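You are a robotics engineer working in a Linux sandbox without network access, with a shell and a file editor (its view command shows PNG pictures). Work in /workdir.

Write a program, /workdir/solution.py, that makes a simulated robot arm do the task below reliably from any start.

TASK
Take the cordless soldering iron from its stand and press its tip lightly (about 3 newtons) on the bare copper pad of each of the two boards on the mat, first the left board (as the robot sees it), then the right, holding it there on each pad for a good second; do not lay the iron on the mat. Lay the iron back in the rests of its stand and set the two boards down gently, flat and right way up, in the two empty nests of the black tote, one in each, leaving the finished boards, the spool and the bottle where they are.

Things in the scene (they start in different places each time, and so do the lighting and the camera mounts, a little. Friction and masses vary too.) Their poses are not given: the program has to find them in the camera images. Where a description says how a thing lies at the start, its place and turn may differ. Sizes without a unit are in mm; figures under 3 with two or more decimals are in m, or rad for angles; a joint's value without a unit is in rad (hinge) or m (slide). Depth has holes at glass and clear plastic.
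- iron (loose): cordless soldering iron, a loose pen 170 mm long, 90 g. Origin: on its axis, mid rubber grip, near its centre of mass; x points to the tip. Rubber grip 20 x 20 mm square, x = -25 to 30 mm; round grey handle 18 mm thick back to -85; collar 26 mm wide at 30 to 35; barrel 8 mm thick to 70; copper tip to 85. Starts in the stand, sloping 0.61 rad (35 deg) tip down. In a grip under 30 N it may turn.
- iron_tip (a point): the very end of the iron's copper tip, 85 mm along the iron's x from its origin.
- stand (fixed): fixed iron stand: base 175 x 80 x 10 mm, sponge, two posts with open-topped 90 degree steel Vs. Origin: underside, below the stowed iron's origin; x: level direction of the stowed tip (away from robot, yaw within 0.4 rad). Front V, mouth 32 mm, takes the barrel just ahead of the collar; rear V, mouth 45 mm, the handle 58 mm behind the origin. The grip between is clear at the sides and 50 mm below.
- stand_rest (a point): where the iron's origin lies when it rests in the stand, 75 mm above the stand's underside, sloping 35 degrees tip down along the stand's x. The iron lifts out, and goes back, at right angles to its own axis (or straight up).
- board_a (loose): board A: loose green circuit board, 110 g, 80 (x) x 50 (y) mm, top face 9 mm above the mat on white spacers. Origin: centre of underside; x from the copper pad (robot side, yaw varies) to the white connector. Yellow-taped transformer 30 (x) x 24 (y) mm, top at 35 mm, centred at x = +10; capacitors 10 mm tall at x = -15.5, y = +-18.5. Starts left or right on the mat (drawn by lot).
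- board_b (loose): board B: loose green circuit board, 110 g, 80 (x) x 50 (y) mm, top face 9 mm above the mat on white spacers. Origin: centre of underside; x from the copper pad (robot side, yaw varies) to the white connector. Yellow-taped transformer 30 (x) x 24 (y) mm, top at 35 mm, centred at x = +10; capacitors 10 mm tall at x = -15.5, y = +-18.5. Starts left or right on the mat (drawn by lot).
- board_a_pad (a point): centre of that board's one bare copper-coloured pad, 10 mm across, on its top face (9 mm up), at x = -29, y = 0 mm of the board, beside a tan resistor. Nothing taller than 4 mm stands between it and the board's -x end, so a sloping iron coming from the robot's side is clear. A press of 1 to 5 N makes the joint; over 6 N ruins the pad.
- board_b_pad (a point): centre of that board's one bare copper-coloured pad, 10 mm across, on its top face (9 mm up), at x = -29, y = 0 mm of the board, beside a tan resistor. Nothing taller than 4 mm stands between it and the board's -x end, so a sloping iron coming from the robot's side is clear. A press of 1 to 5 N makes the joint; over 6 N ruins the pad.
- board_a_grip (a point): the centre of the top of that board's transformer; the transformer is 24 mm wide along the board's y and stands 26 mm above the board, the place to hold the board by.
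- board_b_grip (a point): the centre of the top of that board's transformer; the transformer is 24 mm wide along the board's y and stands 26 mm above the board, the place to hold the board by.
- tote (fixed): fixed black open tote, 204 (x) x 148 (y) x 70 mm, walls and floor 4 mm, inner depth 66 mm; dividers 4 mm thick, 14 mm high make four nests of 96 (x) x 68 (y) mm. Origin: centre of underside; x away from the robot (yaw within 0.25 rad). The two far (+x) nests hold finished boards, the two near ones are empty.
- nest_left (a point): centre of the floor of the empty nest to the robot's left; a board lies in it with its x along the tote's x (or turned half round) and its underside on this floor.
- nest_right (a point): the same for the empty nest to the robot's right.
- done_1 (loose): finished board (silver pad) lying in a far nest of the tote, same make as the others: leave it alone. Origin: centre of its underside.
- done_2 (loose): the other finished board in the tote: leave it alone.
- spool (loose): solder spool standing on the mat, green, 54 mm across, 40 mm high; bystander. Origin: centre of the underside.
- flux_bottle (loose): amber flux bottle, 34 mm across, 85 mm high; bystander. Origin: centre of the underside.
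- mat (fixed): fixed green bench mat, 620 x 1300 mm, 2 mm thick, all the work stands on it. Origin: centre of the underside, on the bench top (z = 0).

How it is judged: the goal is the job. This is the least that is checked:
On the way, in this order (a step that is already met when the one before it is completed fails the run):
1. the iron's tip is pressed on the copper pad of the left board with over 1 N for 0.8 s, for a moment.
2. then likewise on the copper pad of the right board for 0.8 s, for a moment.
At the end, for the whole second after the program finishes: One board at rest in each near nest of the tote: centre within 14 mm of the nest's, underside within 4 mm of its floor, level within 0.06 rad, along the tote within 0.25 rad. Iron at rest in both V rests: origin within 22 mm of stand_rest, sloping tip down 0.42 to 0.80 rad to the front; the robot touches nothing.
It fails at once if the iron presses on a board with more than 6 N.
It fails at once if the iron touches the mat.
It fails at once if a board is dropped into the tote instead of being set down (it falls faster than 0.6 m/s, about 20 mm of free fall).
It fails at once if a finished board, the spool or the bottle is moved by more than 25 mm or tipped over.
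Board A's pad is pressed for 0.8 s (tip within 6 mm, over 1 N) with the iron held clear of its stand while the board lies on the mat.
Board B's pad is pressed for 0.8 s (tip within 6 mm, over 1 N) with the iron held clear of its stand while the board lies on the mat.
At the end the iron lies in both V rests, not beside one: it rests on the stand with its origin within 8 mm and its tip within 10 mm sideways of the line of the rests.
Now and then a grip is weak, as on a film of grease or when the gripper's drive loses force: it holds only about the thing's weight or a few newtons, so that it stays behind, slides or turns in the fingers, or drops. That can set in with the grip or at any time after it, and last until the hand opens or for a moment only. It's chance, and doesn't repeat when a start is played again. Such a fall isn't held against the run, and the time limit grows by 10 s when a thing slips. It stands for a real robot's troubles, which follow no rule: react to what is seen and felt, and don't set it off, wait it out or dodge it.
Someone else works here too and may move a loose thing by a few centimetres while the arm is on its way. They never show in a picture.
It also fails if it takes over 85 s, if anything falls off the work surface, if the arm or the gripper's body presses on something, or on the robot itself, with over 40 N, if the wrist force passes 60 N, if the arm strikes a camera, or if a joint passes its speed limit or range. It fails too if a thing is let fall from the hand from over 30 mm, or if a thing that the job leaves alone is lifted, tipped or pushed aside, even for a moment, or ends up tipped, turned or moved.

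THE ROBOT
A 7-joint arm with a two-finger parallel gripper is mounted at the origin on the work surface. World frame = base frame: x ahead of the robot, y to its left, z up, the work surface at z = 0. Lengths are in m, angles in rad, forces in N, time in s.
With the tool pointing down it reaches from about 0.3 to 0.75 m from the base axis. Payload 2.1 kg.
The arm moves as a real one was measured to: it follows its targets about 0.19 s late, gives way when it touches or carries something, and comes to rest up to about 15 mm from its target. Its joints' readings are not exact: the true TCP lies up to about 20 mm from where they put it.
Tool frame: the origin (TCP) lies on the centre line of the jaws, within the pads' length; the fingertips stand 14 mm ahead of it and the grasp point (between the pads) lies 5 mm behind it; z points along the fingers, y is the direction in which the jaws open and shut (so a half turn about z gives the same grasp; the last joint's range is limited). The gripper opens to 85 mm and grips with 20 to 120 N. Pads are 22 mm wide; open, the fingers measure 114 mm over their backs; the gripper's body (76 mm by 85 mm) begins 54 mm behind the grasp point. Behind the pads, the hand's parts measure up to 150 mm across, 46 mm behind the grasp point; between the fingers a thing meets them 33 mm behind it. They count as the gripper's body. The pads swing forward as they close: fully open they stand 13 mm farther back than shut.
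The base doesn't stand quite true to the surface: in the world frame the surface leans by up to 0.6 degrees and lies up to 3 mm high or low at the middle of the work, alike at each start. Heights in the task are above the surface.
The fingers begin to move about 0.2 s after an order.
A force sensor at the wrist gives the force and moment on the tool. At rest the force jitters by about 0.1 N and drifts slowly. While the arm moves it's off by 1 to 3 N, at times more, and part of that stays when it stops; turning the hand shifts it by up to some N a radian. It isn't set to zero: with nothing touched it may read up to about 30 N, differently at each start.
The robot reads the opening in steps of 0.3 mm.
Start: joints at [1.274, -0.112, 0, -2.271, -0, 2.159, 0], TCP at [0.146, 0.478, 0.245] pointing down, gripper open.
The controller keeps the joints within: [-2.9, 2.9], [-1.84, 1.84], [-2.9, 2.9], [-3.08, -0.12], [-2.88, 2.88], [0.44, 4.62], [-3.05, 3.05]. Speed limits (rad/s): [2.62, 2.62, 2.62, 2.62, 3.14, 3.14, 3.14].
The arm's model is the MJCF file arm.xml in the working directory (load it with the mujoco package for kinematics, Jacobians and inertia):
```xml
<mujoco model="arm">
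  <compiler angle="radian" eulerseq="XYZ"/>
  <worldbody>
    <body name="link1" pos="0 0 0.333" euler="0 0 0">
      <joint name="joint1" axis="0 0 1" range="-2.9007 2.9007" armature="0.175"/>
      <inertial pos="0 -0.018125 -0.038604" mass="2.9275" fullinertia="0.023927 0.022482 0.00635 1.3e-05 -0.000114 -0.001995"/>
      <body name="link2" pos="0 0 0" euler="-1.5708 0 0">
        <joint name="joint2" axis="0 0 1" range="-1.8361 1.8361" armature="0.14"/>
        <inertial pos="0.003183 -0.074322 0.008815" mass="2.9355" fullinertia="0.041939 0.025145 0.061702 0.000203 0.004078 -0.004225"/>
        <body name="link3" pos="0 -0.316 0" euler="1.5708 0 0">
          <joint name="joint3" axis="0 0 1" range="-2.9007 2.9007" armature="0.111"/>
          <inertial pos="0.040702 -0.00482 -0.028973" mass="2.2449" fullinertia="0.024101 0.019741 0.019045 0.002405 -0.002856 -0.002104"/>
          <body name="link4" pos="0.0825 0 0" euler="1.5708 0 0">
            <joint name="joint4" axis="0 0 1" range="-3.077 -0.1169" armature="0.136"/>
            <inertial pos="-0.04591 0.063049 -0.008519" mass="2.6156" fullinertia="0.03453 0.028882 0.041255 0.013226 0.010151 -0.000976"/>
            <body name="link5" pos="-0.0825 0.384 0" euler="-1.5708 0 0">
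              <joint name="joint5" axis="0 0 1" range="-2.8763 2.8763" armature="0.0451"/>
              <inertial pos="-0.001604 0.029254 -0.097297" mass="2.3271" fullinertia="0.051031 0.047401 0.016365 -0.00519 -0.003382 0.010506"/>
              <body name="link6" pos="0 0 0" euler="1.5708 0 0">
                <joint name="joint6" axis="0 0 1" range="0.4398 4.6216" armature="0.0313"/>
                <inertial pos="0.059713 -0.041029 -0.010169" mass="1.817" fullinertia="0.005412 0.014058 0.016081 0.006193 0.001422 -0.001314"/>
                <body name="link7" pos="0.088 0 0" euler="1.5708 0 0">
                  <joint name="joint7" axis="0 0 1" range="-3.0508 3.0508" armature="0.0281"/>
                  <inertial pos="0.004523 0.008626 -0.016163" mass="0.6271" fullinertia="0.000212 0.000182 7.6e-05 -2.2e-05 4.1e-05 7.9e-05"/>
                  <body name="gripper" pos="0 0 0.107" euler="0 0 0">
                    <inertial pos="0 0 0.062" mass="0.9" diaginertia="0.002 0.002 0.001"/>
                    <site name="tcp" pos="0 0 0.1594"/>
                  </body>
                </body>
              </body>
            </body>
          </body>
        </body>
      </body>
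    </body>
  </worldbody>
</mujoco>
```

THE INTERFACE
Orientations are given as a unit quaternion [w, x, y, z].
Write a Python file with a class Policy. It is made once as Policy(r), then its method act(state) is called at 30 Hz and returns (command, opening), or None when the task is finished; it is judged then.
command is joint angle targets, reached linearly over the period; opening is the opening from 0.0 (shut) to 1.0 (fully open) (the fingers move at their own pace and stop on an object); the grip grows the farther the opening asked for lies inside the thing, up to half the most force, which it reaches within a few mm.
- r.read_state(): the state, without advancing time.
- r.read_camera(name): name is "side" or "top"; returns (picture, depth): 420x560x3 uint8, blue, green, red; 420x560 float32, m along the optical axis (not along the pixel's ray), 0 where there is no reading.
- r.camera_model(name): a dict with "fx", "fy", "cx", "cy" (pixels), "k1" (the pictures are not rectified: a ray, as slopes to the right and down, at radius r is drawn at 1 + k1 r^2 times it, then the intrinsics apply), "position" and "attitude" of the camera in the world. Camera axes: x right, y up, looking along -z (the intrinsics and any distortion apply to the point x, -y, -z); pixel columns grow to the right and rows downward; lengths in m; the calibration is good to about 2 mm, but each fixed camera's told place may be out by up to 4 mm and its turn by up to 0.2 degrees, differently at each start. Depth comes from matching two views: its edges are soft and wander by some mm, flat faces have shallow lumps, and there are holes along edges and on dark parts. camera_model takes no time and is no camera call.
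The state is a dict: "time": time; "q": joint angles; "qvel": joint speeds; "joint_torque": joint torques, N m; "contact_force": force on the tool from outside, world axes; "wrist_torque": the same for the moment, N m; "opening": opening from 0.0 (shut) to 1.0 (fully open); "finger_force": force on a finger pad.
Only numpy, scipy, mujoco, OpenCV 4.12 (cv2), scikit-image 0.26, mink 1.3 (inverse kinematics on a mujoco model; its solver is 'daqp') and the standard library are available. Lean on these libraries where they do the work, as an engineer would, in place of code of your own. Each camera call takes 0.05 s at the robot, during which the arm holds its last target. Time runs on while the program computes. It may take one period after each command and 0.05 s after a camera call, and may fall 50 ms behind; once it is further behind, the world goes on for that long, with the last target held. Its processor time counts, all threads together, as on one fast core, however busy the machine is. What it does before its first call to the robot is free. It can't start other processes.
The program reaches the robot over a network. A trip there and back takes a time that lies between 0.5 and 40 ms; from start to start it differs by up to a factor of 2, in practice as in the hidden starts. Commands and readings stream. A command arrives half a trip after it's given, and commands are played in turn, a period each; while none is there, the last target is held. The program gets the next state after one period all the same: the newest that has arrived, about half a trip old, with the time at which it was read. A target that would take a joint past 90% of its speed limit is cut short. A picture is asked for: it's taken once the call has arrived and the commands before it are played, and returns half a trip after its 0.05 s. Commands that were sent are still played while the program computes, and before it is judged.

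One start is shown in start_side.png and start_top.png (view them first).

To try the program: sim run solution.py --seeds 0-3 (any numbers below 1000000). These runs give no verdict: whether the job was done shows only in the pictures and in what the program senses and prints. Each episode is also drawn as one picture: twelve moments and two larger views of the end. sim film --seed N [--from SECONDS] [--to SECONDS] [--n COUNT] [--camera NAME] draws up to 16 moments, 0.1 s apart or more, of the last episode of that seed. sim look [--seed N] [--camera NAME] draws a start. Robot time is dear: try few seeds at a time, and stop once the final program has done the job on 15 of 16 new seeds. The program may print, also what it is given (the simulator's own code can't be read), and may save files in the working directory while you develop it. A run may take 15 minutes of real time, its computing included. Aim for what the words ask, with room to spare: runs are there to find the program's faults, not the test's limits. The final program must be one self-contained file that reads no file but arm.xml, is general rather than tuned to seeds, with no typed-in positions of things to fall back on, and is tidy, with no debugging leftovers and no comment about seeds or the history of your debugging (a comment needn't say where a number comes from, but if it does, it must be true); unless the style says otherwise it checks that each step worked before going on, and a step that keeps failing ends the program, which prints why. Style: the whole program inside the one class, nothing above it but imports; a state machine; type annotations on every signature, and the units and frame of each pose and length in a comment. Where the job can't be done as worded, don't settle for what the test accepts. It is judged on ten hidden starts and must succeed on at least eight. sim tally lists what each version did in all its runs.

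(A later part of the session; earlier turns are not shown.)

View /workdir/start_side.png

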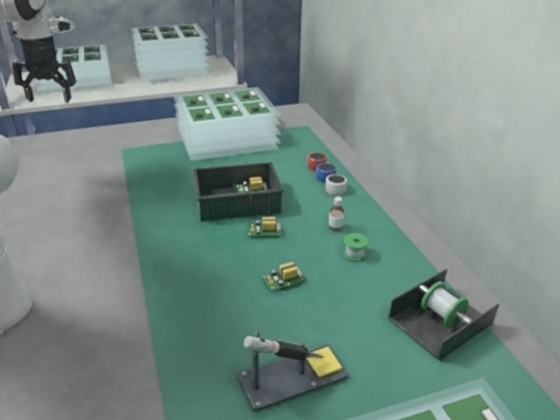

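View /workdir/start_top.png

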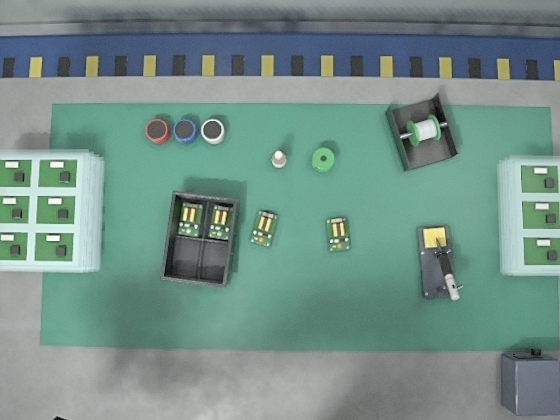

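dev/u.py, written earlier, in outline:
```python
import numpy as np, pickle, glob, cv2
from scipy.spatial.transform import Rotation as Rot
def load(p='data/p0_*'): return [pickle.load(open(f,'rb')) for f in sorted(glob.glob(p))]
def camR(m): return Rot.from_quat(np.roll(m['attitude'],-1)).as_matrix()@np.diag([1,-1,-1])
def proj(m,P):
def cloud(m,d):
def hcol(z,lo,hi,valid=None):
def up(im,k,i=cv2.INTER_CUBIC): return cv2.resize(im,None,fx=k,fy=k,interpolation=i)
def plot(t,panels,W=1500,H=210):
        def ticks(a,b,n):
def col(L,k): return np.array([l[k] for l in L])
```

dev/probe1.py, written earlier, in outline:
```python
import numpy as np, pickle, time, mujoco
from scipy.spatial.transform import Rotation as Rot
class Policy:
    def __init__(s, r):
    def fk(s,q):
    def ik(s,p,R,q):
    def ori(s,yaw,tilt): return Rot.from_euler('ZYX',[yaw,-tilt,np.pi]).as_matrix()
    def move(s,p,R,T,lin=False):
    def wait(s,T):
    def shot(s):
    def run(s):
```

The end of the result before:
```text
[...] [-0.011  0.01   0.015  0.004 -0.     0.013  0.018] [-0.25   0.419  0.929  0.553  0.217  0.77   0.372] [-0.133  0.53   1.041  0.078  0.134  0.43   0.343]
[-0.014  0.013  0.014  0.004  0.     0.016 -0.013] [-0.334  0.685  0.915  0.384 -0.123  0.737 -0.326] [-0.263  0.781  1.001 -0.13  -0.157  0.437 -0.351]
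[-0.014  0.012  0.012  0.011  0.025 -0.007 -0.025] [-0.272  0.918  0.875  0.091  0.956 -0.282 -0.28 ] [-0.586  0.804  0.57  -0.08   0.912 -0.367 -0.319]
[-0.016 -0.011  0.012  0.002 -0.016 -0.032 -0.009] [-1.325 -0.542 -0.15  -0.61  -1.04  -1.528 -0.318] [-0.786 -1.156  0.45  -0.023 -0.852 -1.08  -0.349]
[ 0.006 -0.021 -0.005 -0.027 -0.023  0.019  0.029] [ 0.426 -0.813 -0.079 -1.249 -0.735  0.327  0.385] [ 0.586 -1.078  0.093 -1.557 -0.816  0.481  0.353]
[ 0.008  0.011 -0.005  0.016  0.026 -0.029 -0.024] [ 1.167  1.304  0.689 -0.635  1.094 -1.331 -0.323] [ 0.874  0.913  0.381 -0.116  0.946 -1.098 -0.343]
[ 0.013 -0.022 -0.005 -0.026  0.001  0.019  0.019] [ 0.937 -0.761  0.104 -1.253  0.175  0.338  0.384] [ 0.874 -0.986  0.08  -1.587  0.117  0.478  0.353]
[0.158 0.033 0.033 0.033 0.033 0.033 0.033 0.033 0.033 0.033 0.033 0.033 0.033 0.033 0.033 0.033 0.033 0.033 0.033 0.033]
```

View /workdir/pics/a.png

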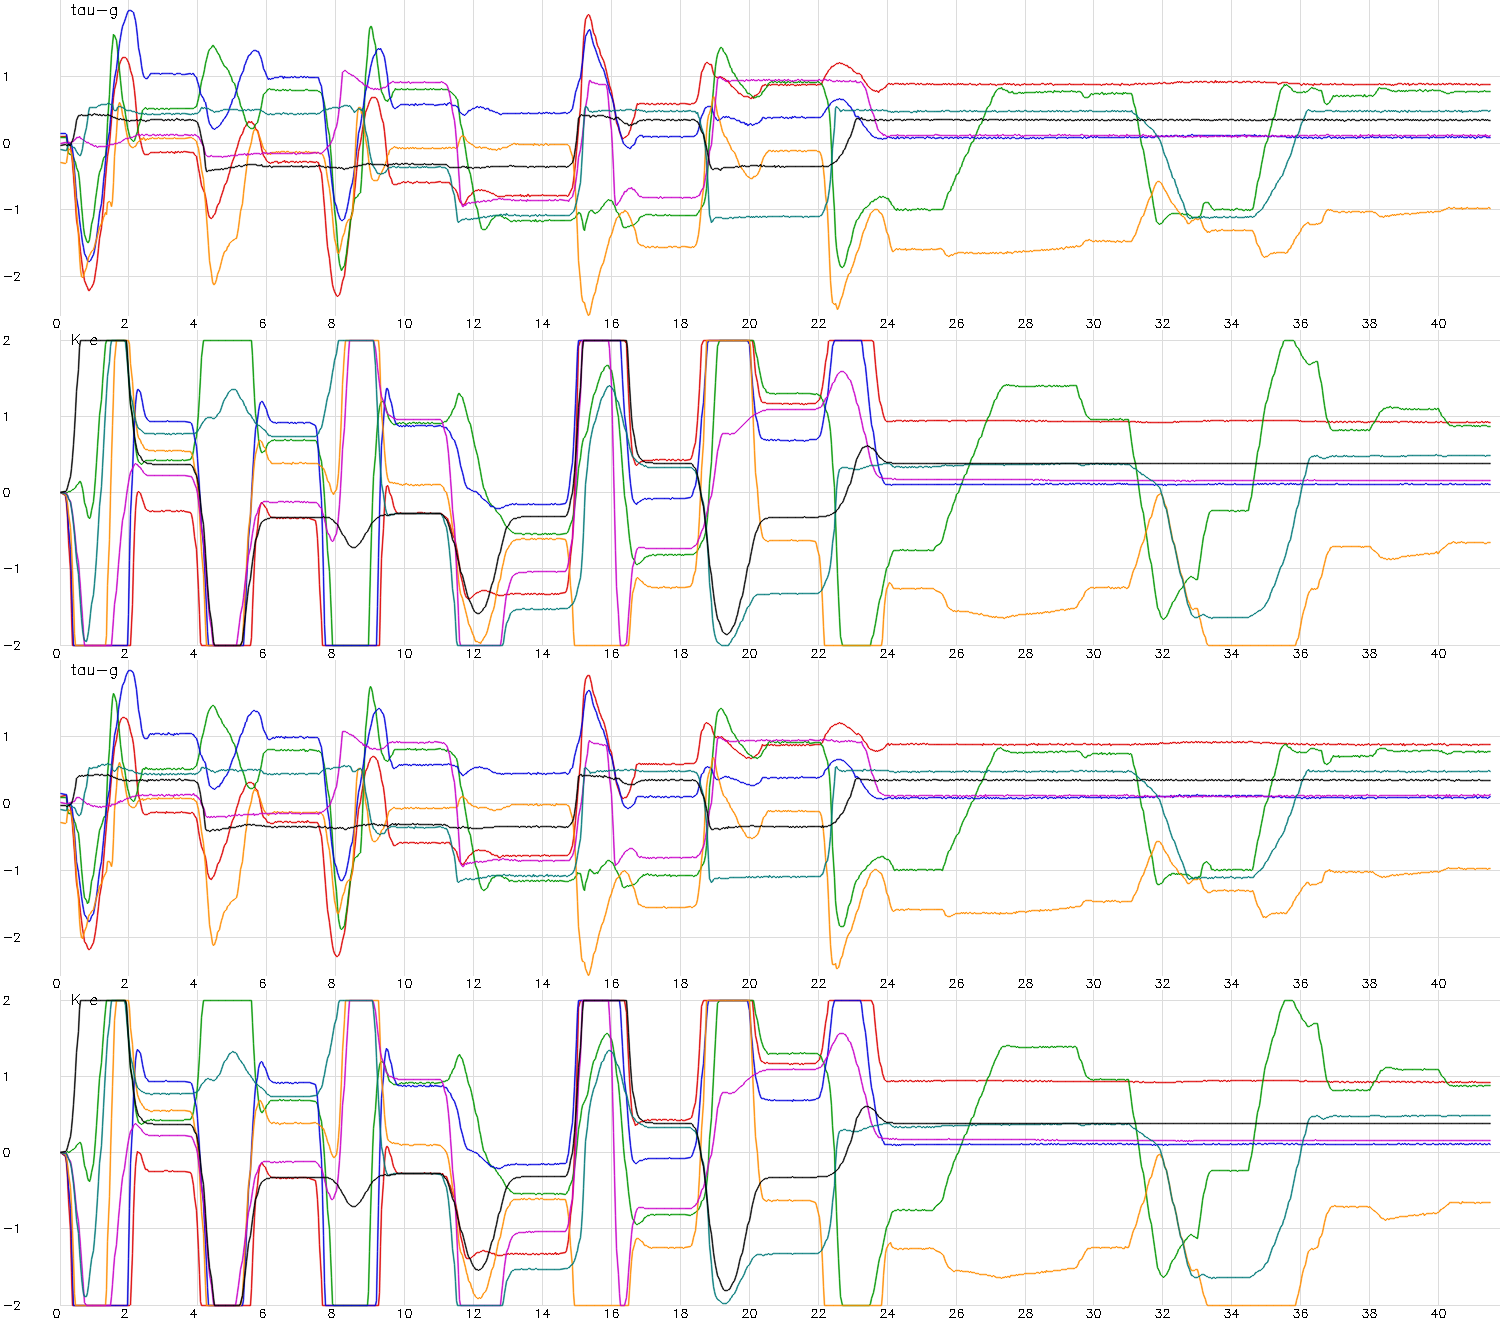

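```bash
cd /workdir; cat > /tmp/a.py <<'E'
import sys; sys.path.insert(0,'dev')
from u import *
import mujoco
from probe1 import Policy
np.set_printoptions(precision=3,suppress=True,linewidth=160)
D=load('data/p1_*'); P=Policy(None); pans=[]
for d in D:
  L=d['log']; t=col(L,'time'); q=col(L,'q'); v=col(L,'qvel'); c=col(L,'cmd'); tau=col(L,'joint_torque')
  G=[];Js=[];Ms=[]
  for i in range(len(t)):
    J=P.fk(q[i])[2]; P.d.qvel[:]=v[i]; mujoco.mj_forward(P.m,P.d); G.append(P.d.qfrc_bias.copy())
    Jf=np.zeros((6,7)); mujoco.mj_jacBody(P.m,P.d,Jf[:3],Jf[3:],8); Js.append((J,Jf))
    M=np.zeros((7,7))
    for k in range(7): mujoco.mj_mulM(P.m,P.d,M[k],np.eye(7)[k])
    Ms.append(M)
  G=np.array(G); Ms=np.array(Ms)
  for w in(0,1):
   best=[]
   for dl in np.arange(0,.12,.005):
    ce=np.array([np.interp(t-dl,t,c[:,j]) for j in range(7)]).T-q
    A=[]
    for i in range(len(t)):
      J=Js[i][w]; a=J@ce[i]; b=-J@v[i]
      A.append(np.c_[np.diag(ce[i]),J[:3].T@a[:3],J[3:].T@a[3:],np.diag(-v[i]),J[:3].T@b[:3],J[3:].T@b[3:],np.eye(7)])
    A=np.vstack(A); y=(tau-G).ravel(); x=np.linalg.lstsq(A,y,rcond=None)[0]; best.append((np.std(A@x-y),dl,x))
   print(w,min(best,key=lambda a:a[0]))
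  acc=np.gradient(v,t,axis=0); fr=tau-G-np.einsum('nij,nj->ni',Ms,acc)
  for j in range(7):
    k=abs(v[:,j])>.01
    A=np.c_[np.sign(v[k,j]),v[k,j],np.ones(k.sum())]; x=np.linalg.lstsq(A,fr[k,j],rcond=None)[0]; print(j,k.sum(),x,np.std(A@x-fr[k,j]))
  print(q[-30:].std(0),v[-30:].std(0))
E
python /tmp/a.py
```

```text
0 (np.float64(0.14600131576949474), np.float64(0.085), array([ 37.959,  44.903,  52.536,  30.221,  34.785,  24.993,  14.868, 219.596,   3.724,   6.33 ,   9.334,  -8.677,   7.013,   4.635,   2.132,   2.229,  22.728,
         0.544,   0.129,  -0.063,   0.121,  -0.278,   0.018,  -0.017,  -0.014]))
1 (np.float64(0.04906672554838362), np.float64(0.105), array([ 37.277,  29.807,  52.039,  25.054,  34.646,  24.685,   9.657, 395.135,  15.475,   5.673,   7.618,  -1.166,   5.899,   4.169,   2.135,   1.324,  38.322,
         2.125,   0.129,  -0.127,   0.125,  -0.151,  -0.031,  -0.039,  -0.032]))
0 326 [0.698 0.106 0.203] 0.1598986208687638
1 445 [ 0.937  0.273 -0.141] 0.07699906080589494
2 50 [ 0.486 -0.165  0.282] 0.148778808450465
3 310 [ 0.766  0.12  -0.835] 0.08247944707151242
4 174 [0.889 0.047 0.042] 0.018085317753654528
5 456 [ 0.796  0.01  -0.31 ] 0.015499068224902499
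6 349 [0.359 0.014 0.007] 0.018168266634222316
[0. 0. 0. 0. 0. 0. 0.] [0. 0. 0. 0. 0. 0. 0.]
0 (np.float64(0.14590493576969057), np.float64(0.08), array([ 37.953,  44.969,  52.724,  30.505,  34.843,  24.998,  14.88 , 222.507,   3.781,   6.206,   9.237,  -9.242,   7.004,   4.54 ,   2.048,   2.184,  22.445,
         0.54 ,   0.126,  -0.066,   0.118,  -0.271,   0.017,  -0.014,  -0.015]))
1 (np.float64(0.0488847372793399), np.float64(0.1), array([ 37.196,  29.387,  52.322,  24.897,  34.638,  24.629,   9.488, 404.563,  15.888,   5.535,   7.521,  -2.098,   5.826,   4.062,   2.049,   1.275,  38.18 ,
         2.131,   0.124,  -0.134,   0.12 ,  -0.139,  -0.032,  -0.036,  -0.033]))
0 326 [0.699 0.104 0.203] 0.16292969379110997
1 443 [ 0.938  0.272 -0.14 ] 0.0759792643225321
2 51 [ 0.508 -1.201  0.286] 0.15170438413981935
3 305 [ 0.763  0.131 -0.833] 0.08511222869908731
4 174 [0.888 0.053 0.042] 0.01743315047074079
5 458 [ 0.797  0.006 -0.311] 0.015524932730937396
6 347 [0.359 0.015 0.007] 0.017856306896323622
[0. 0. 0. 0. 0. 0. 0.] [0. 0. 0. 0. 0. 0. 0.]
```

```bash
cd /workdir; cat > dev/armsim.py <<'E'
import numpy as np, mujoco
KQ=np.array([40,30,50,25,35,25,10.]); KX=np.array([400]*3+[15]*3,float); DX=np.array([37]*3+[2]*3,float)
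class Arm:
    def __init__(s,q0,delay=.1,lag=.005,DQ=(5.5,7.5,6,5.8,4,2.1,1.3),fr=(.75,.94,.5,.77,.89,.8,.36),b=(.07,-.01,.16,-.68,.07,-.27,.04)):
        s.m=mujoco.MjModel.from_xml_path('arm.xml'); s.m.opt.timestep=1/600; s.m.opt.gravity[:]=0
        s.m.dof_frictionloss[:]=fr; s.m.dof_solimp[:,:2]=.9999; s.m.dof_solref[:,0]=.004; s.d=mujoco.MjData(s.m); s.d.qpos[:]=q0
        s.T=[-1.];s.C=[np.array(q0)]; s.delay=delay;s.lag=lag;s.DQ=np.array(DQ);s.b=np.array(b); s.c=np.array(q0); s.i=0; s.ext=None
        mujoco.mj_forward(s.m,s.d); s.J=np.zeros((6,7))
    def send(s,t,c):
        if t-s.T[-1]>.04: s.T.append(t-1/30); s.C.append(s.C[-1])
        s.T.append(t); s.C.append(np.array(c))
    def until(s,t):
        d=s.d;J=s.J
        while d.time<t-1e-6:
            u=d.time-s.delay
            while s.i+1<len(s.T) and s.T[s.i+1]<=u: s.i+=1
            c=s.C[s.i] if s.i+1==len(s.T) else s.C[s.i]+(s.C[s.i+1]-s.C[s.i])*(u-s.T[s.i])/(s.T[s.i+1]-s.T[s.i])
            s.c=s.c+(c-s.c)*(1-np.exp(-1/600/max(s.lag,1e-4)))
            mujoco.mj_jacBody(s.m,d,J[:3],J[3:],8); e=s.c-d.qpos
            d.qfrc_applied[:]=KQ*e-s.DQ*d.qvel+J.T@(KX*(J@e)-DX*(J@d.qvel))+d.qfrc_bias-s.b
            if s.ext: d.qfrc_applied[:]+=s.ext(s)
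            mujoco.mj_step(s.m,d)
E
cat > /tmp/a.py <<'E'
import sys; sys.path.insert(0,'dev')
from u import *
from armsim import *
from scipy.optimize import least_squares
np.set_printoptions(precision=3,suppress=True,linewidth=160)
d=load('data/p1_*')[0]
L=d['log']; t=col(L,'time'); q=col(L,'q'); c=col(L,'cmd')
def res(x):
    A=Arm(q[0],x[0],x[1],x[2:9],x[9:16],x[16:23]); o=[]
    for i in range(len(t)-1):
        A.until(t[i]); o.append(A.d.qpos-q[i]); A.send(t[i+1]-1/30,c[i])
    return np.ravel(o)*1e3
x=np.r_[.08,.02,5.5,7.5,6,5.8,4,2.1,1.3,.75,.94,.6,.77,.89,.8,.36,.07,-.05,.16,-.68,.07,-.27,.04]
print(res(x).std())
r=least_squares(res,x,diff_step=.02,x_scale=np.r_[.01,.01,[1]*7,[.1]*14],max_nfev=10); print(r.x,r.fun.reshape(-1,7).std(0))
E
time python /tmp/a.py
```

```text
2.1231102324012303
[ 0.104  0.009  5.728  7.711  0.488  5.743  3.992  2.086  1.314  0.819  0.951  0.615  0.818  0.881  0.781  0.356  0.061 -0.035  0.127 -0.68   0.073 -0.26
  0.031] [0.973 0.981 0.587 0.803 0.374 0.495 0.846]

real	1m16.984s
user	1m18.453s
sys	0m0.275s
```

```bash
cd /workdir; cat > /tmp/a.py <<'E'
import sys; sys.path.insert(0,'dev')
from u import *
from armsim import *
from probe1 import Policy
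np.set_printoptions(precision=2,suppress=True,linewidth=160)
q0=np.array([1.274,-.112,0,-2.271,0,2.159,0])
P=Policy(None); P.q=q0.copy(); ref=[]; marks=[]
def add(g):
    for _ in g: ref.append(P.q.copy())
for p,y,t,T in [((.45,.0,.2),0,.5,2),((.5,-.3,.16),.3,0,1.6),((.503,-.304,.12),.3,0,.7),((.503,-.302,.08),.3,0,.8),((.45,.1,.1),-.3,.2,1.8),((.452,.098,.06),-.3,.2,.8),((.45,.1,.06),-.3,.2,.3)]:
    add(P.move(p,P.ori(y,t),T)); add(P.wait(.4)); marks.append(len(ref)-1)
add(P.move((.45,.1,.045),P.ori(-.3,.2),2.5,True)); add(P.wait(2))
ref=np.array(ref)
DQ=np.array([5.7,7.7,4,5.7,4,2.1,1.3]);FR=np.array([.8,.95,.6,.8,.88,.78,.36]);B=np.array([.06,-.03,.13,-.68,.07,-.26,.03])
def run(gf,e0,ki,kp,delay=.104,load=0,fs=1,show=False):
    A=Arm(q0,delay,.009,[5.7,7.7,2,5.7,4,2.1,1.3],FR*fs,B); A.ext=lambda s:s.J[2]*-load
    I=np.zeros(7); E=[]; V=np.gradient(ref,axis=0)*30; Ac=np.gradient(V,axis=0)*30; tt=(np.arange(len(ref))+1)/30
    for i in range(len(ref)):
        t=i/30; A.until(t); q=A.d.qpos+np.random.randn(7)*2e-5
        r=np.array([np.interp(t-.113,tt,ref[:,j]) for j in range(7)]); e=r-q
        E.append(np.r_[P.fk(q)[0]-P.fk(r)[0],e]*1e3)
        P.fk(ref[i]); mujoco.mj_forward(P.m,P.d); J=np.zeros((6,7)); mujoco.mj_jacBody(P.m,P.d,J[:3],J[3:],8)
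        K=np.diag(KQ)+J.T@(KX[:,None]*J); D=np.diag(DQ)+J.T@(DX[:,None]*J); Ma=np.zeros(7); mujoco.mj_mulM(P.m,P.d,Ma,Ac[i])
        slow=1/(1+(np.abs(V[max(i-4,0)]).max()/.15)**2)
        I+=ki/30*slow*K@np.clip(e,-.004,.004)
        s=np.tanh(V[i]/.004+e/e0)
        A.send(t,ref[i]+kp*e+np.linalg.solve(K,D@V[i]+Ma+gf*FR*s+B+I))
    E=np.array(E)
    if show: return [('p',E[:,:3].clip(-5,5)),('e',E[:,3:].clip(-10,10))]
    return np.linalg.norm(E[marks,:3],axis=1).max(), np.linalg.norm(E[marks[-1]:,:2],axis=1).max()
for a in [(.9,.001,0,0),(.9,.001,2,0),(.9,.002,2,0),(.8,.002,2,.3),(.9,.004,2,0),(.9,.004,4,0),(.8,.001,3,0),(.9,.002,1,.3)]:
    print(a,np.array([run(*a),run(*a,delay=.13,load=.4),run(*a,delay=.08,fs=.85),run(*a,load=-.4,fs=1.2)]).ravel())
cv2.imwrite('pics/a.png',plot(np.arange(len(ref))/30,run(.85,.002,2,0,show=True)+run(.85,.002,2,0,.13,.4,show=True)))
E
python /tmp/a.py
cat > /tmp/b.py <<'E'
import sys; sys.path.insert(0,'dev')
from u import *
np.set_printoptions(precision=2,suppress=True,linewidth=160)
D=load(); T=[];S=[];TS=[];SS=[]
for d in D:
  o=[]
  for c in('top','side'):
    im=np.mean([x[0] for x in d[c]],0).astype(np.uint8); dp=np.median([x[1] for x in d[c]],0); P=cloud(d[c+'_m'],dp)
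    k=(dp>0)&(P[...,0]>.3)&(P[...,0]<.8)&(abs(P[...,1])<.45)&(abs(P[...,2])<.02); Q=P[k]
    for _ in range(4):
      A=np.c_[Q[:,0]-.5,Q[:,1],np.ones(len(Q))]; x=np.linalg.lstsq(A,Q[:,2],rcond=None)[0]; r=A@x-Q[:,2]; Q=Q[abs(r)<2.2*r.std()]
    o+=[x*1e3,r.std()*1e3]
    if c=='top':
      h=cv2.cvtColor(im,cv2.COLOR_BGR2HSV); m=(h[...,0]>15)&(h[...,0]<35)&(h[...,1]>70)&(h[...,2]>110)&(P[...,2]>.005)&(P[...,0]<.8)
      m=cv2.morphologyEx(m.astype(np.uint8),cv2.MORPH_CLOSE,np.ones((5,5))); n,l,st,ce=cv2.connectedComponentsWithStats(m)
      pts=sorted([np.median(P[l==i],0) for i in range(1,n) if st[i,4]>50],key=lambda p:p[1])
    (T if c=='top' else S).append(up(crop(im,proj(d[c+'_m'],pts[1]-[.01,0,.015]),50,50),7.5))
    (TS if c=='top' else SS).append(up(crop(im,proj(d[c+'_m'],pts[0]-[.06,0,-.03]),*((94,94) if c=='top' else (126,126))),4 if c=='top' else 3)[:375,:375])
  print(*o)
g=lambda a:np.vstack([np.hstack(a[i:i+4]) for i in range(0,len(a),4)])
cv2.imwrite('pics/b.png',g(T+S));cv2.imwrite('pics/c.png',g(TS+SS))
E
python /tmp/b.py
```

View /workdir/pics/b.png

View /workdir/pics/c.png

```text
(0.9, 0.001, 0, 0) [0.95 0.79 1.3  1.13 0.64 0.45 2.79 1.62]
(0.9, 0.001, 2, 0) [1.2  0.98 1.   1.   1.26 0.31 2.64 1.97]
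(0.9, 0.002, 2, 0) [1.35 1.11 1.2  1.12 1.53 0.35 2.94 1.92]
(0.8, 0.002, 2, 0.3) [1.55 1.41 1.71 1.54 1.05 0.96 2.36 1.42]
(0.9, 0.004, 2, 0) [1.58 1.24 1.35 1.22 1.58 0.42 3.48 1.74]
(0.9, 0.004, 4, 0) [2.39 1.65 2.   1.35 1.95 1.6  3.67 2.32]
(0.8, 0.001, 3, 0) [2.07 1.3  1.83 1.5  1.4  0.74 3.95 2.42]
(0.9, 0.002, 1, 0.3) [1.3  0.96 1.02 0.96 1.08 0.45 1.76 1.42]
[-0.78 -4.51  2.53] 2.1151650845397443 [ 1.39 -3.04  3.99] 2.071545048205935
[-3.54 -7.    5.46] 2.133836430721159 [-2.51 -8.09 -1.44] 2.2140686943383607
[-2.1  -0.37 -0.36] 2.1945813114913317 [-6.47 -6.7  -0.97] 2.1545408445548175
[-1.58 -2.96  7.02] 2.0485433032311104 [-6.38 -2.72  8.29] 2.0559676325979708
[-2.33 -3.54 10.38] 2.041988603410587 [-1.19 -1.68  5.29] 1.9859692550656294
[-3.56 -4.54  0.61] 2.264286799041692 [-3.5  -2.47  5.14] 2.011737021436666
[-2.98 -6.47  4.37] 2.146898423975085 [ 1.3  -4.84 -1.11] 2.169678209993067
[-1.63 -5.69  4.02] 2.106931923826475 [-3.74 -4.72  9.29] 1.9800113369626329
```

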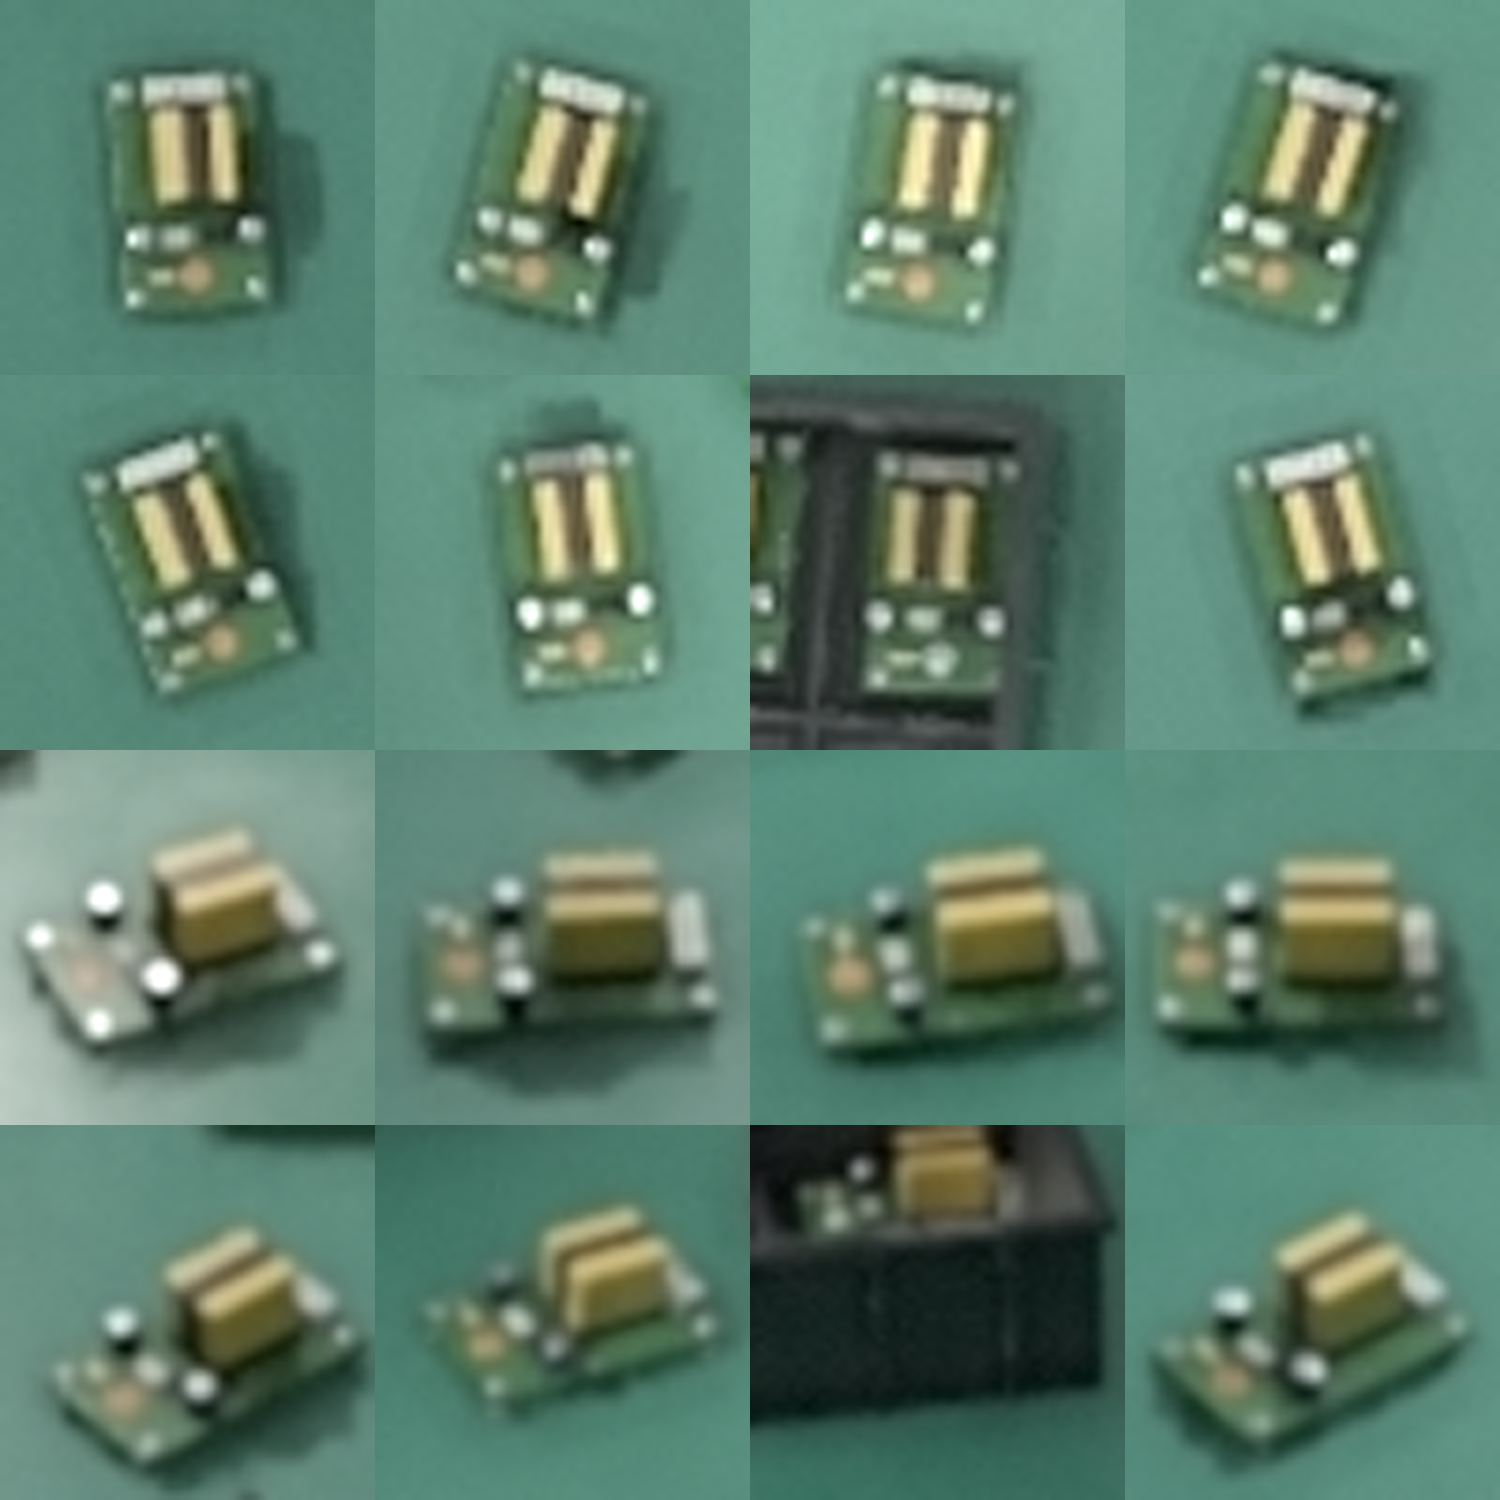

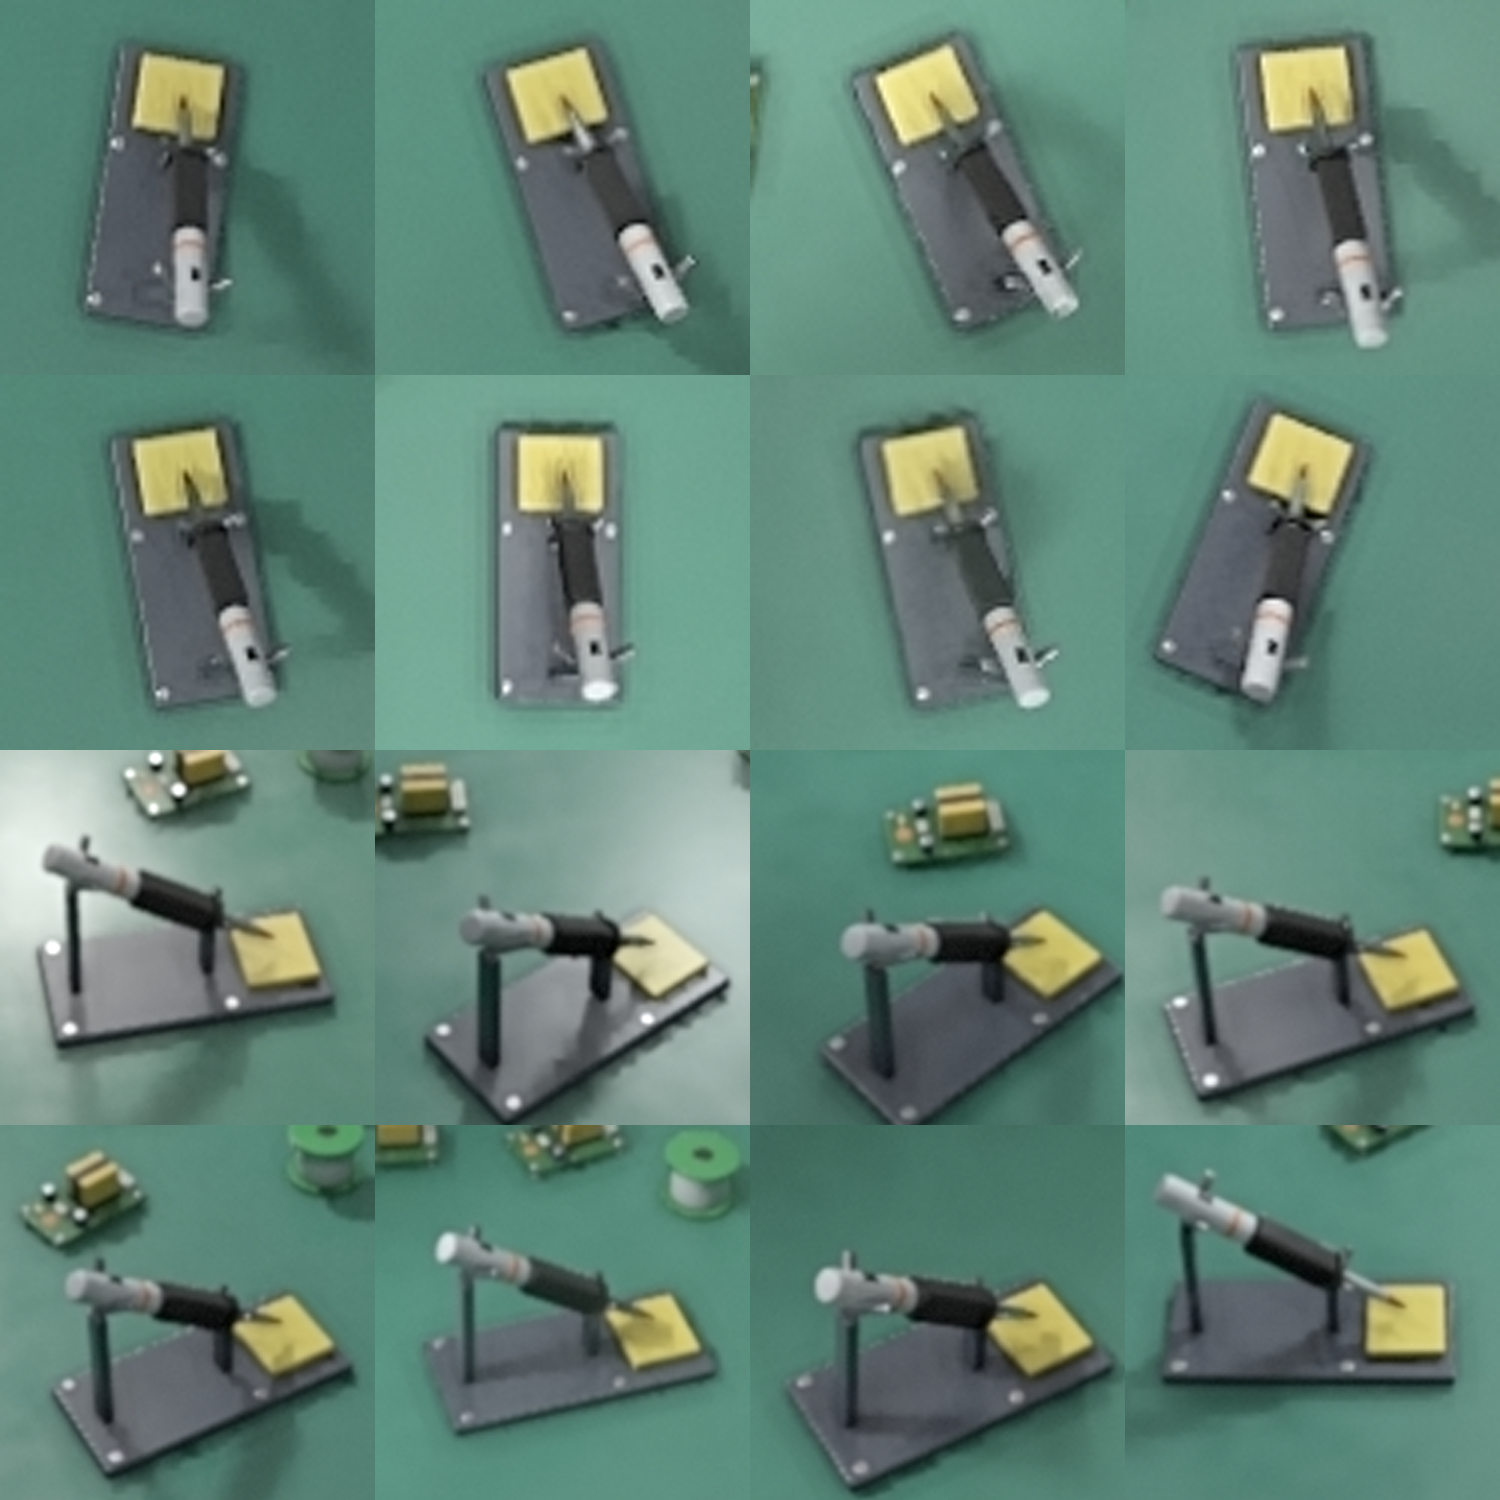

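```bash
cd /workdir; cat > dev/core.py <<'E'
from collections.abc import Callable, Generator, Sequence
from typing import Any

import cv2
import mujoco
import numpy as np
from scipy.spatial.transform import Rotation


class Policy:
    Parts = list[tuple[str, np.ndarray]]
    View = dict[str, Any]
    Steps = Generator[None, None, Any]
    DT = 1 / 30
    LAG = 0.113
    JOINT_K = np.array([40, 30, 50, 25, 35, 25, 10.0])
    JOINT_D = np.array([5.7, 7.7, 4.0, 5.7, 4.0, 2.1, 1.3])
    FLANGE_K = np.diag([400.0] * 3 + [15.0] * 3)
    FLANGE_D = np.diag([37.0] * 3 + [2.0] * 3)
    FRICTION = np.array([0.8, 0.95, 0.6, 0.8, 0.88, 0.78, 0.36])
    BIAS = np.array([0.06, -0.03, 0.13, -0.68, 0.07, -0.26, 0.03])

    def __init__(self, r):
        cv2.setNumThreads(1)
        self.robot = r
        self.model = mujoco.MjModel.from_xml_path("arm.xml")
        self.data = mujoco.MjData(self.model)
        self.calib = np.zeros(13)
        self.payload = 0.0
        self.trim = np.zeros(7)
        self.speed = np.zeros(7)
        self.opening = 1.0
        self.ref = None
        self.steps = self._run()

    def act(self, state):
        self.state = state
        if self.ref is None:
            self.ref = state["q"].copy()
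            self.trail = [(state["time"], self.ref)]
        try:
            next(self.steps)
        except StopIteration:
            return None
        return self._servo(), self.opening

    def _run(self):
        yield

    @staticmethod
    def _pose(position, yaw=0.0, pitch=0.0, roll=0.0):
        pose = np.eye(4)
        pose[:3, :3] = Rotation.from_euler("ZYX", [yaw, pitch, roll]).as_matrix()
        pose[:3, 3] = position
        return pose

    @staticmethod
    def _nudge(pose, twist):
        twist = np.asarray(twist, float)
        out = pose.copy()
        out[:3, 3] += twist[:3]
        if len(twist) > 3:
            out[:3, :3] = cv2.Rodrigues(twist[3:6])[0] @ pose[:3, :3]
        return out

    @staticmethod
    def _gap(start, end):
        turn = Rotation.from_matrix(end[:3, :3] @ start[:3, :3].T).as_rotvec()
        return np.r_[end[:3, 3] - start[:3, 3], turn]

    def _kinematics(self, q):
        self.data.qpos[:] = q + self.calib[:7]
        mujoco.mj_kinematics(self.model, self.data)
        mujoco.mj_comPos(self.model, self.data)
        pose = np.eye(4)
        pose[:3, :3] = self.data.site_xmat[0].reshape(3, 3)
        pose[:3, 3] = self.data.site_xpos[0]
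        jac = np.zeros((6, 7))
        mujoco.mj_jacSite(self.model, self.data, jac[:3], jac[3:], 0)
        return self._nudge(np.eye(4), self.calib[7:]) @ pose, jac

    def _aim(self, target):
        q = self.ref.copy()
        for _ in range(3):
            pose, jac = self._kinematics(q)
            jac[:, 2] = 0
            q += jac.T @ np.linalg.solve(jac @ jac.T + 1e-5 * np.eye(6), self._gap(pose, target))
        self.ref = q

    def _servo(self):
        now = self.state["time"]
        last_time, last_ref = self.trail[-1]
        speed = (self.ref - last_ref) / self.DT
        accel = (speed - self.speed) / self.DT
        self.speed = speed
        self.trail = self.trail[-16:] + [(max(now, last_time), last_ref), (now + self.DT, self.ref)]
        times, refs = zip(*self.trail)
        error = np.array([np.interp(now - self.LAG, times, joint) for joint in np.array(refs).T]) - self.state["q"]
        _, tcp = self._kinematics(self.ref)
        flange, inertial = np.zeros((6, 7)), np.zeros(7)
        mujoco.mj_forward(self.model, self.data)
        mujoco.mj_jacBody(self.model, self.data, flange[:3], flange[3:], self.model.body("gripper").id)
        mujoco.mj_mulM(self.model, self.data, inertial, accel)
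        stiffness = np.diag(self.JOINT_K) + flange.T @ self.FLANGE_K @ flange
        damping = np.diag(self.JOINT_D) + flange.T @ self.FLANGE_D @ flange
        calm = 1 / (1 + (np.abs(self.state["qvel"]).max() / 0.15) ** 2)
        self.trim = np.clip(self.trim + calm * self.DT * stiffness @ np.clip(error, -0.004, 0.004), -0.5, 0.5)
        slide = np.tanh(speed / 0.004 + error / 0.0015)
        torque = damping @ (speed + accel * self.DT / 2) + inertial + 0.9 * self.FRICTION * slide + self.BIAS + self.trim + tcp[2] * self.payload
        return self.ref + 0.3 * error + np.linalg.solve(stiffness, torque)

    def _move(self, target, duration):
        start = self._kinematics(self.ref)[0]
        gap = self._gap(start, target)
        for u in np.linspace(0, 1, round(duration / self.DT) + 1)[1:]:
            self._aim(self._nudge(start, gap * u**3 * (10 - 15 * u + 6 * u * u)))
            yield

    def _wait(self, seconds):
        for _ in range(round(seconds / self.DT)):
            yield
E
cat > dev/probe2.py <<'E'
import sys,pickle,time; sys.path.insert(0,'dev')
import numpy as np, core
class Policy(core.Policy):
    def shot(s):
        s.shots.append({'top':s.robot.read_camera('top'),'side':s.robot.read_camera('side'),'state':s.robot.read_state()})
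    def _run(s):
        s.log=[];s.shots=[]; s.shot()
        for p,y,t,r,o in [((.42,.1,.18),0,.7,0,1),((.45,-0.2,.19),0,.7,0,.6),((.55,-.3,.19),.3,.6,0,.6),((.5,-.25,.19),-1.2,.4,0,.6),((.45,-.1,.18),-.4,.7,0,.25),((.58,-.05,.18),-1.5,.6,0,.6),((.5,.1,.15),-1.5,.6,0,.35),((.36,-.05,.05),-1.57,0,0,.55),((.36,.0,.05),-.2,.35,0,.55),((.45,-0.2,.19),0,.7,0,.6)]:
            s.opening=o
            yield from s._move(s._pose(p,y,-t,np.pi+r),2); yield from s._wait(.4); s.shot()
            print((s._gap(s._kinematics(s.ref)[0],s._kinematics(s.state['q'])[0])*1e3).round(1))
        pickle.dump(dict(log=s.log,shots=s.shots,top_m=s.robot.camera_model('top'),side_m=s.robot.camera_model('side')),open(f'data/p2_{time.time():.3f}.pkl','wb'))
    def act(s,st):
        o=super().act(st)
        if o: s.log.append(dict(st,cmd=o[0],ref=s.ref))
        return o
E
sim run dev/probe2.py --seeds 2-4
cat > /tmp/a.py <<'E'
import sys; sys.path.insert(0,'dev')
from u import *
from probe1 import Policy
d=load('data/p2_*')[0]
P=Policy(None); rows=[]
for c in('top','side'):
  ims=[up(crop(s[c][0],proj(d[c+'_m'],P.fk(s['state']['q'])[0]-P.fk(s['state']['q'])[1][:,2]*.06),124,124),2.5) for s in d['shots'][1:]]
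  rows+=[np.hstack(ims[:5]),np.hstack(ims[5:])]
cv2.imwrite('pics/b.png',np.vstack(rows))
E
python /tmp/a.py
```

View /workdir/pics/b.png

```text
seed 2: ran (26.74 s)
  peaks (forces smoothed over 0.04 s; joint_speed as a share of its limit): {'wrist_N': 2.4, 'joint_speed': 0.71}; upsets: ['board_a was moved 19 mm at 20.2 s']
  printed:
    [ 0.8 -0.1  0.8 -1.  -2.5 -0.3]
    [  -5.3   80.7  -14.7   55.3 -171.  -435.2]
    [    2.7   -56.1    60.2   -60.8  -677.2 -1009.7]
    [  53.7  -43.4   31.8 -538.3 -511.4  506.1]
    [  29.6 -102.5    3.7  -30.7 -242.8 -168.7]
    [  51.3  -43.2   90.1 -529.2 -525.  1125.2]
    [ 223.5    5.2  208.8 -741.9 -903.  1288. ]
    [ 218.7   74.   117.9 -914.7 -863.7 1254.5]
    [  14.4  -40.6    0.6  -20.8 -237.4 -101.3]
    [ -63.7  136.4 -107.9   85.    98.  -355.6]
seed 3: ran (26.82 s, 0.1 s of it while the program computed)
  peaks (forces smoothed over 0.04 s; joint_speed as a share of its limit): {'wrist_N': 2.4, 'joint_speed': 0.71}; upsets: ['board_a was moved 25 mm at 1.6 s']
  printed:
    [ 0.8 -0.1  0.8 -0.9 -2.6 -0.3]
    [  -5.3   80.7  -14.6   55.3 -171.1 -435.2]
    [    2.7   -56.1    60.2   -60.7  -677.2 -1009.8]
    [  53.7  -43.4   31.7 -538.3 -511.3  506.1]
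    [  29.6 -102.5    3.7  -30.7 -242.8 -168.7]
    [  51.3  -43.2   90.1 -529.2 -525.  1125.2]
    [ 223.5    5.2  208.8 -741.9 -903.  1288. ]
    [ 218.7   74.   117.9 -914.7 -863.6 1254.6]
    [  14.4  -40.6    0.6  -20.7 -237.4 -101.2]
    [ -63.7  136.5 -107.9   85.1   98.1 -355.6]
seed 4: ran (26.84 s, 0.11 s of it while the program computed)
  peaks (forces smoothed over 0.04 s; joint_speed as a share of its limit): {'wrist_N': 2.41, 'joint_speed': 0.71}
  printed:
    [ 0.8 -0.1  0.8 -1.  -2.5 -0.2]
    [  -5.3   80.7  -14.7   55.3 -171.1 -435.1]
    [    2.7   -56.1    60.2   -60.7  -677.3 -1009.8]
    [  53.7  -43.4   31.8 -538.3 -511.4  506.1]
    [  29.6 -102.5    3.7  -30.7 -242.8 -168.7]
    [  51.3  -43.2   90.1 -529.3 -525.1 1125.3]
    [ 223.5    5.2  208.8 -741.9 -903.  1287.9]
    [ 218.7   74.   117.9 -914.7 -863.6 1254.5]
    [  14.4  -40.6    0.6  -20.7 -237.4 -101.2]
    [ -63.7  136.5 -107.9   85.    98.1 -355.5]
seed 2 drawn, picture: /workdir/pics/film_13_2.png
seed 3 drawn, picture: /workdir/pics/film_13_3.png
seed 4 drawn, picture: /workdir/pics/film_13_4.png
3 run
```

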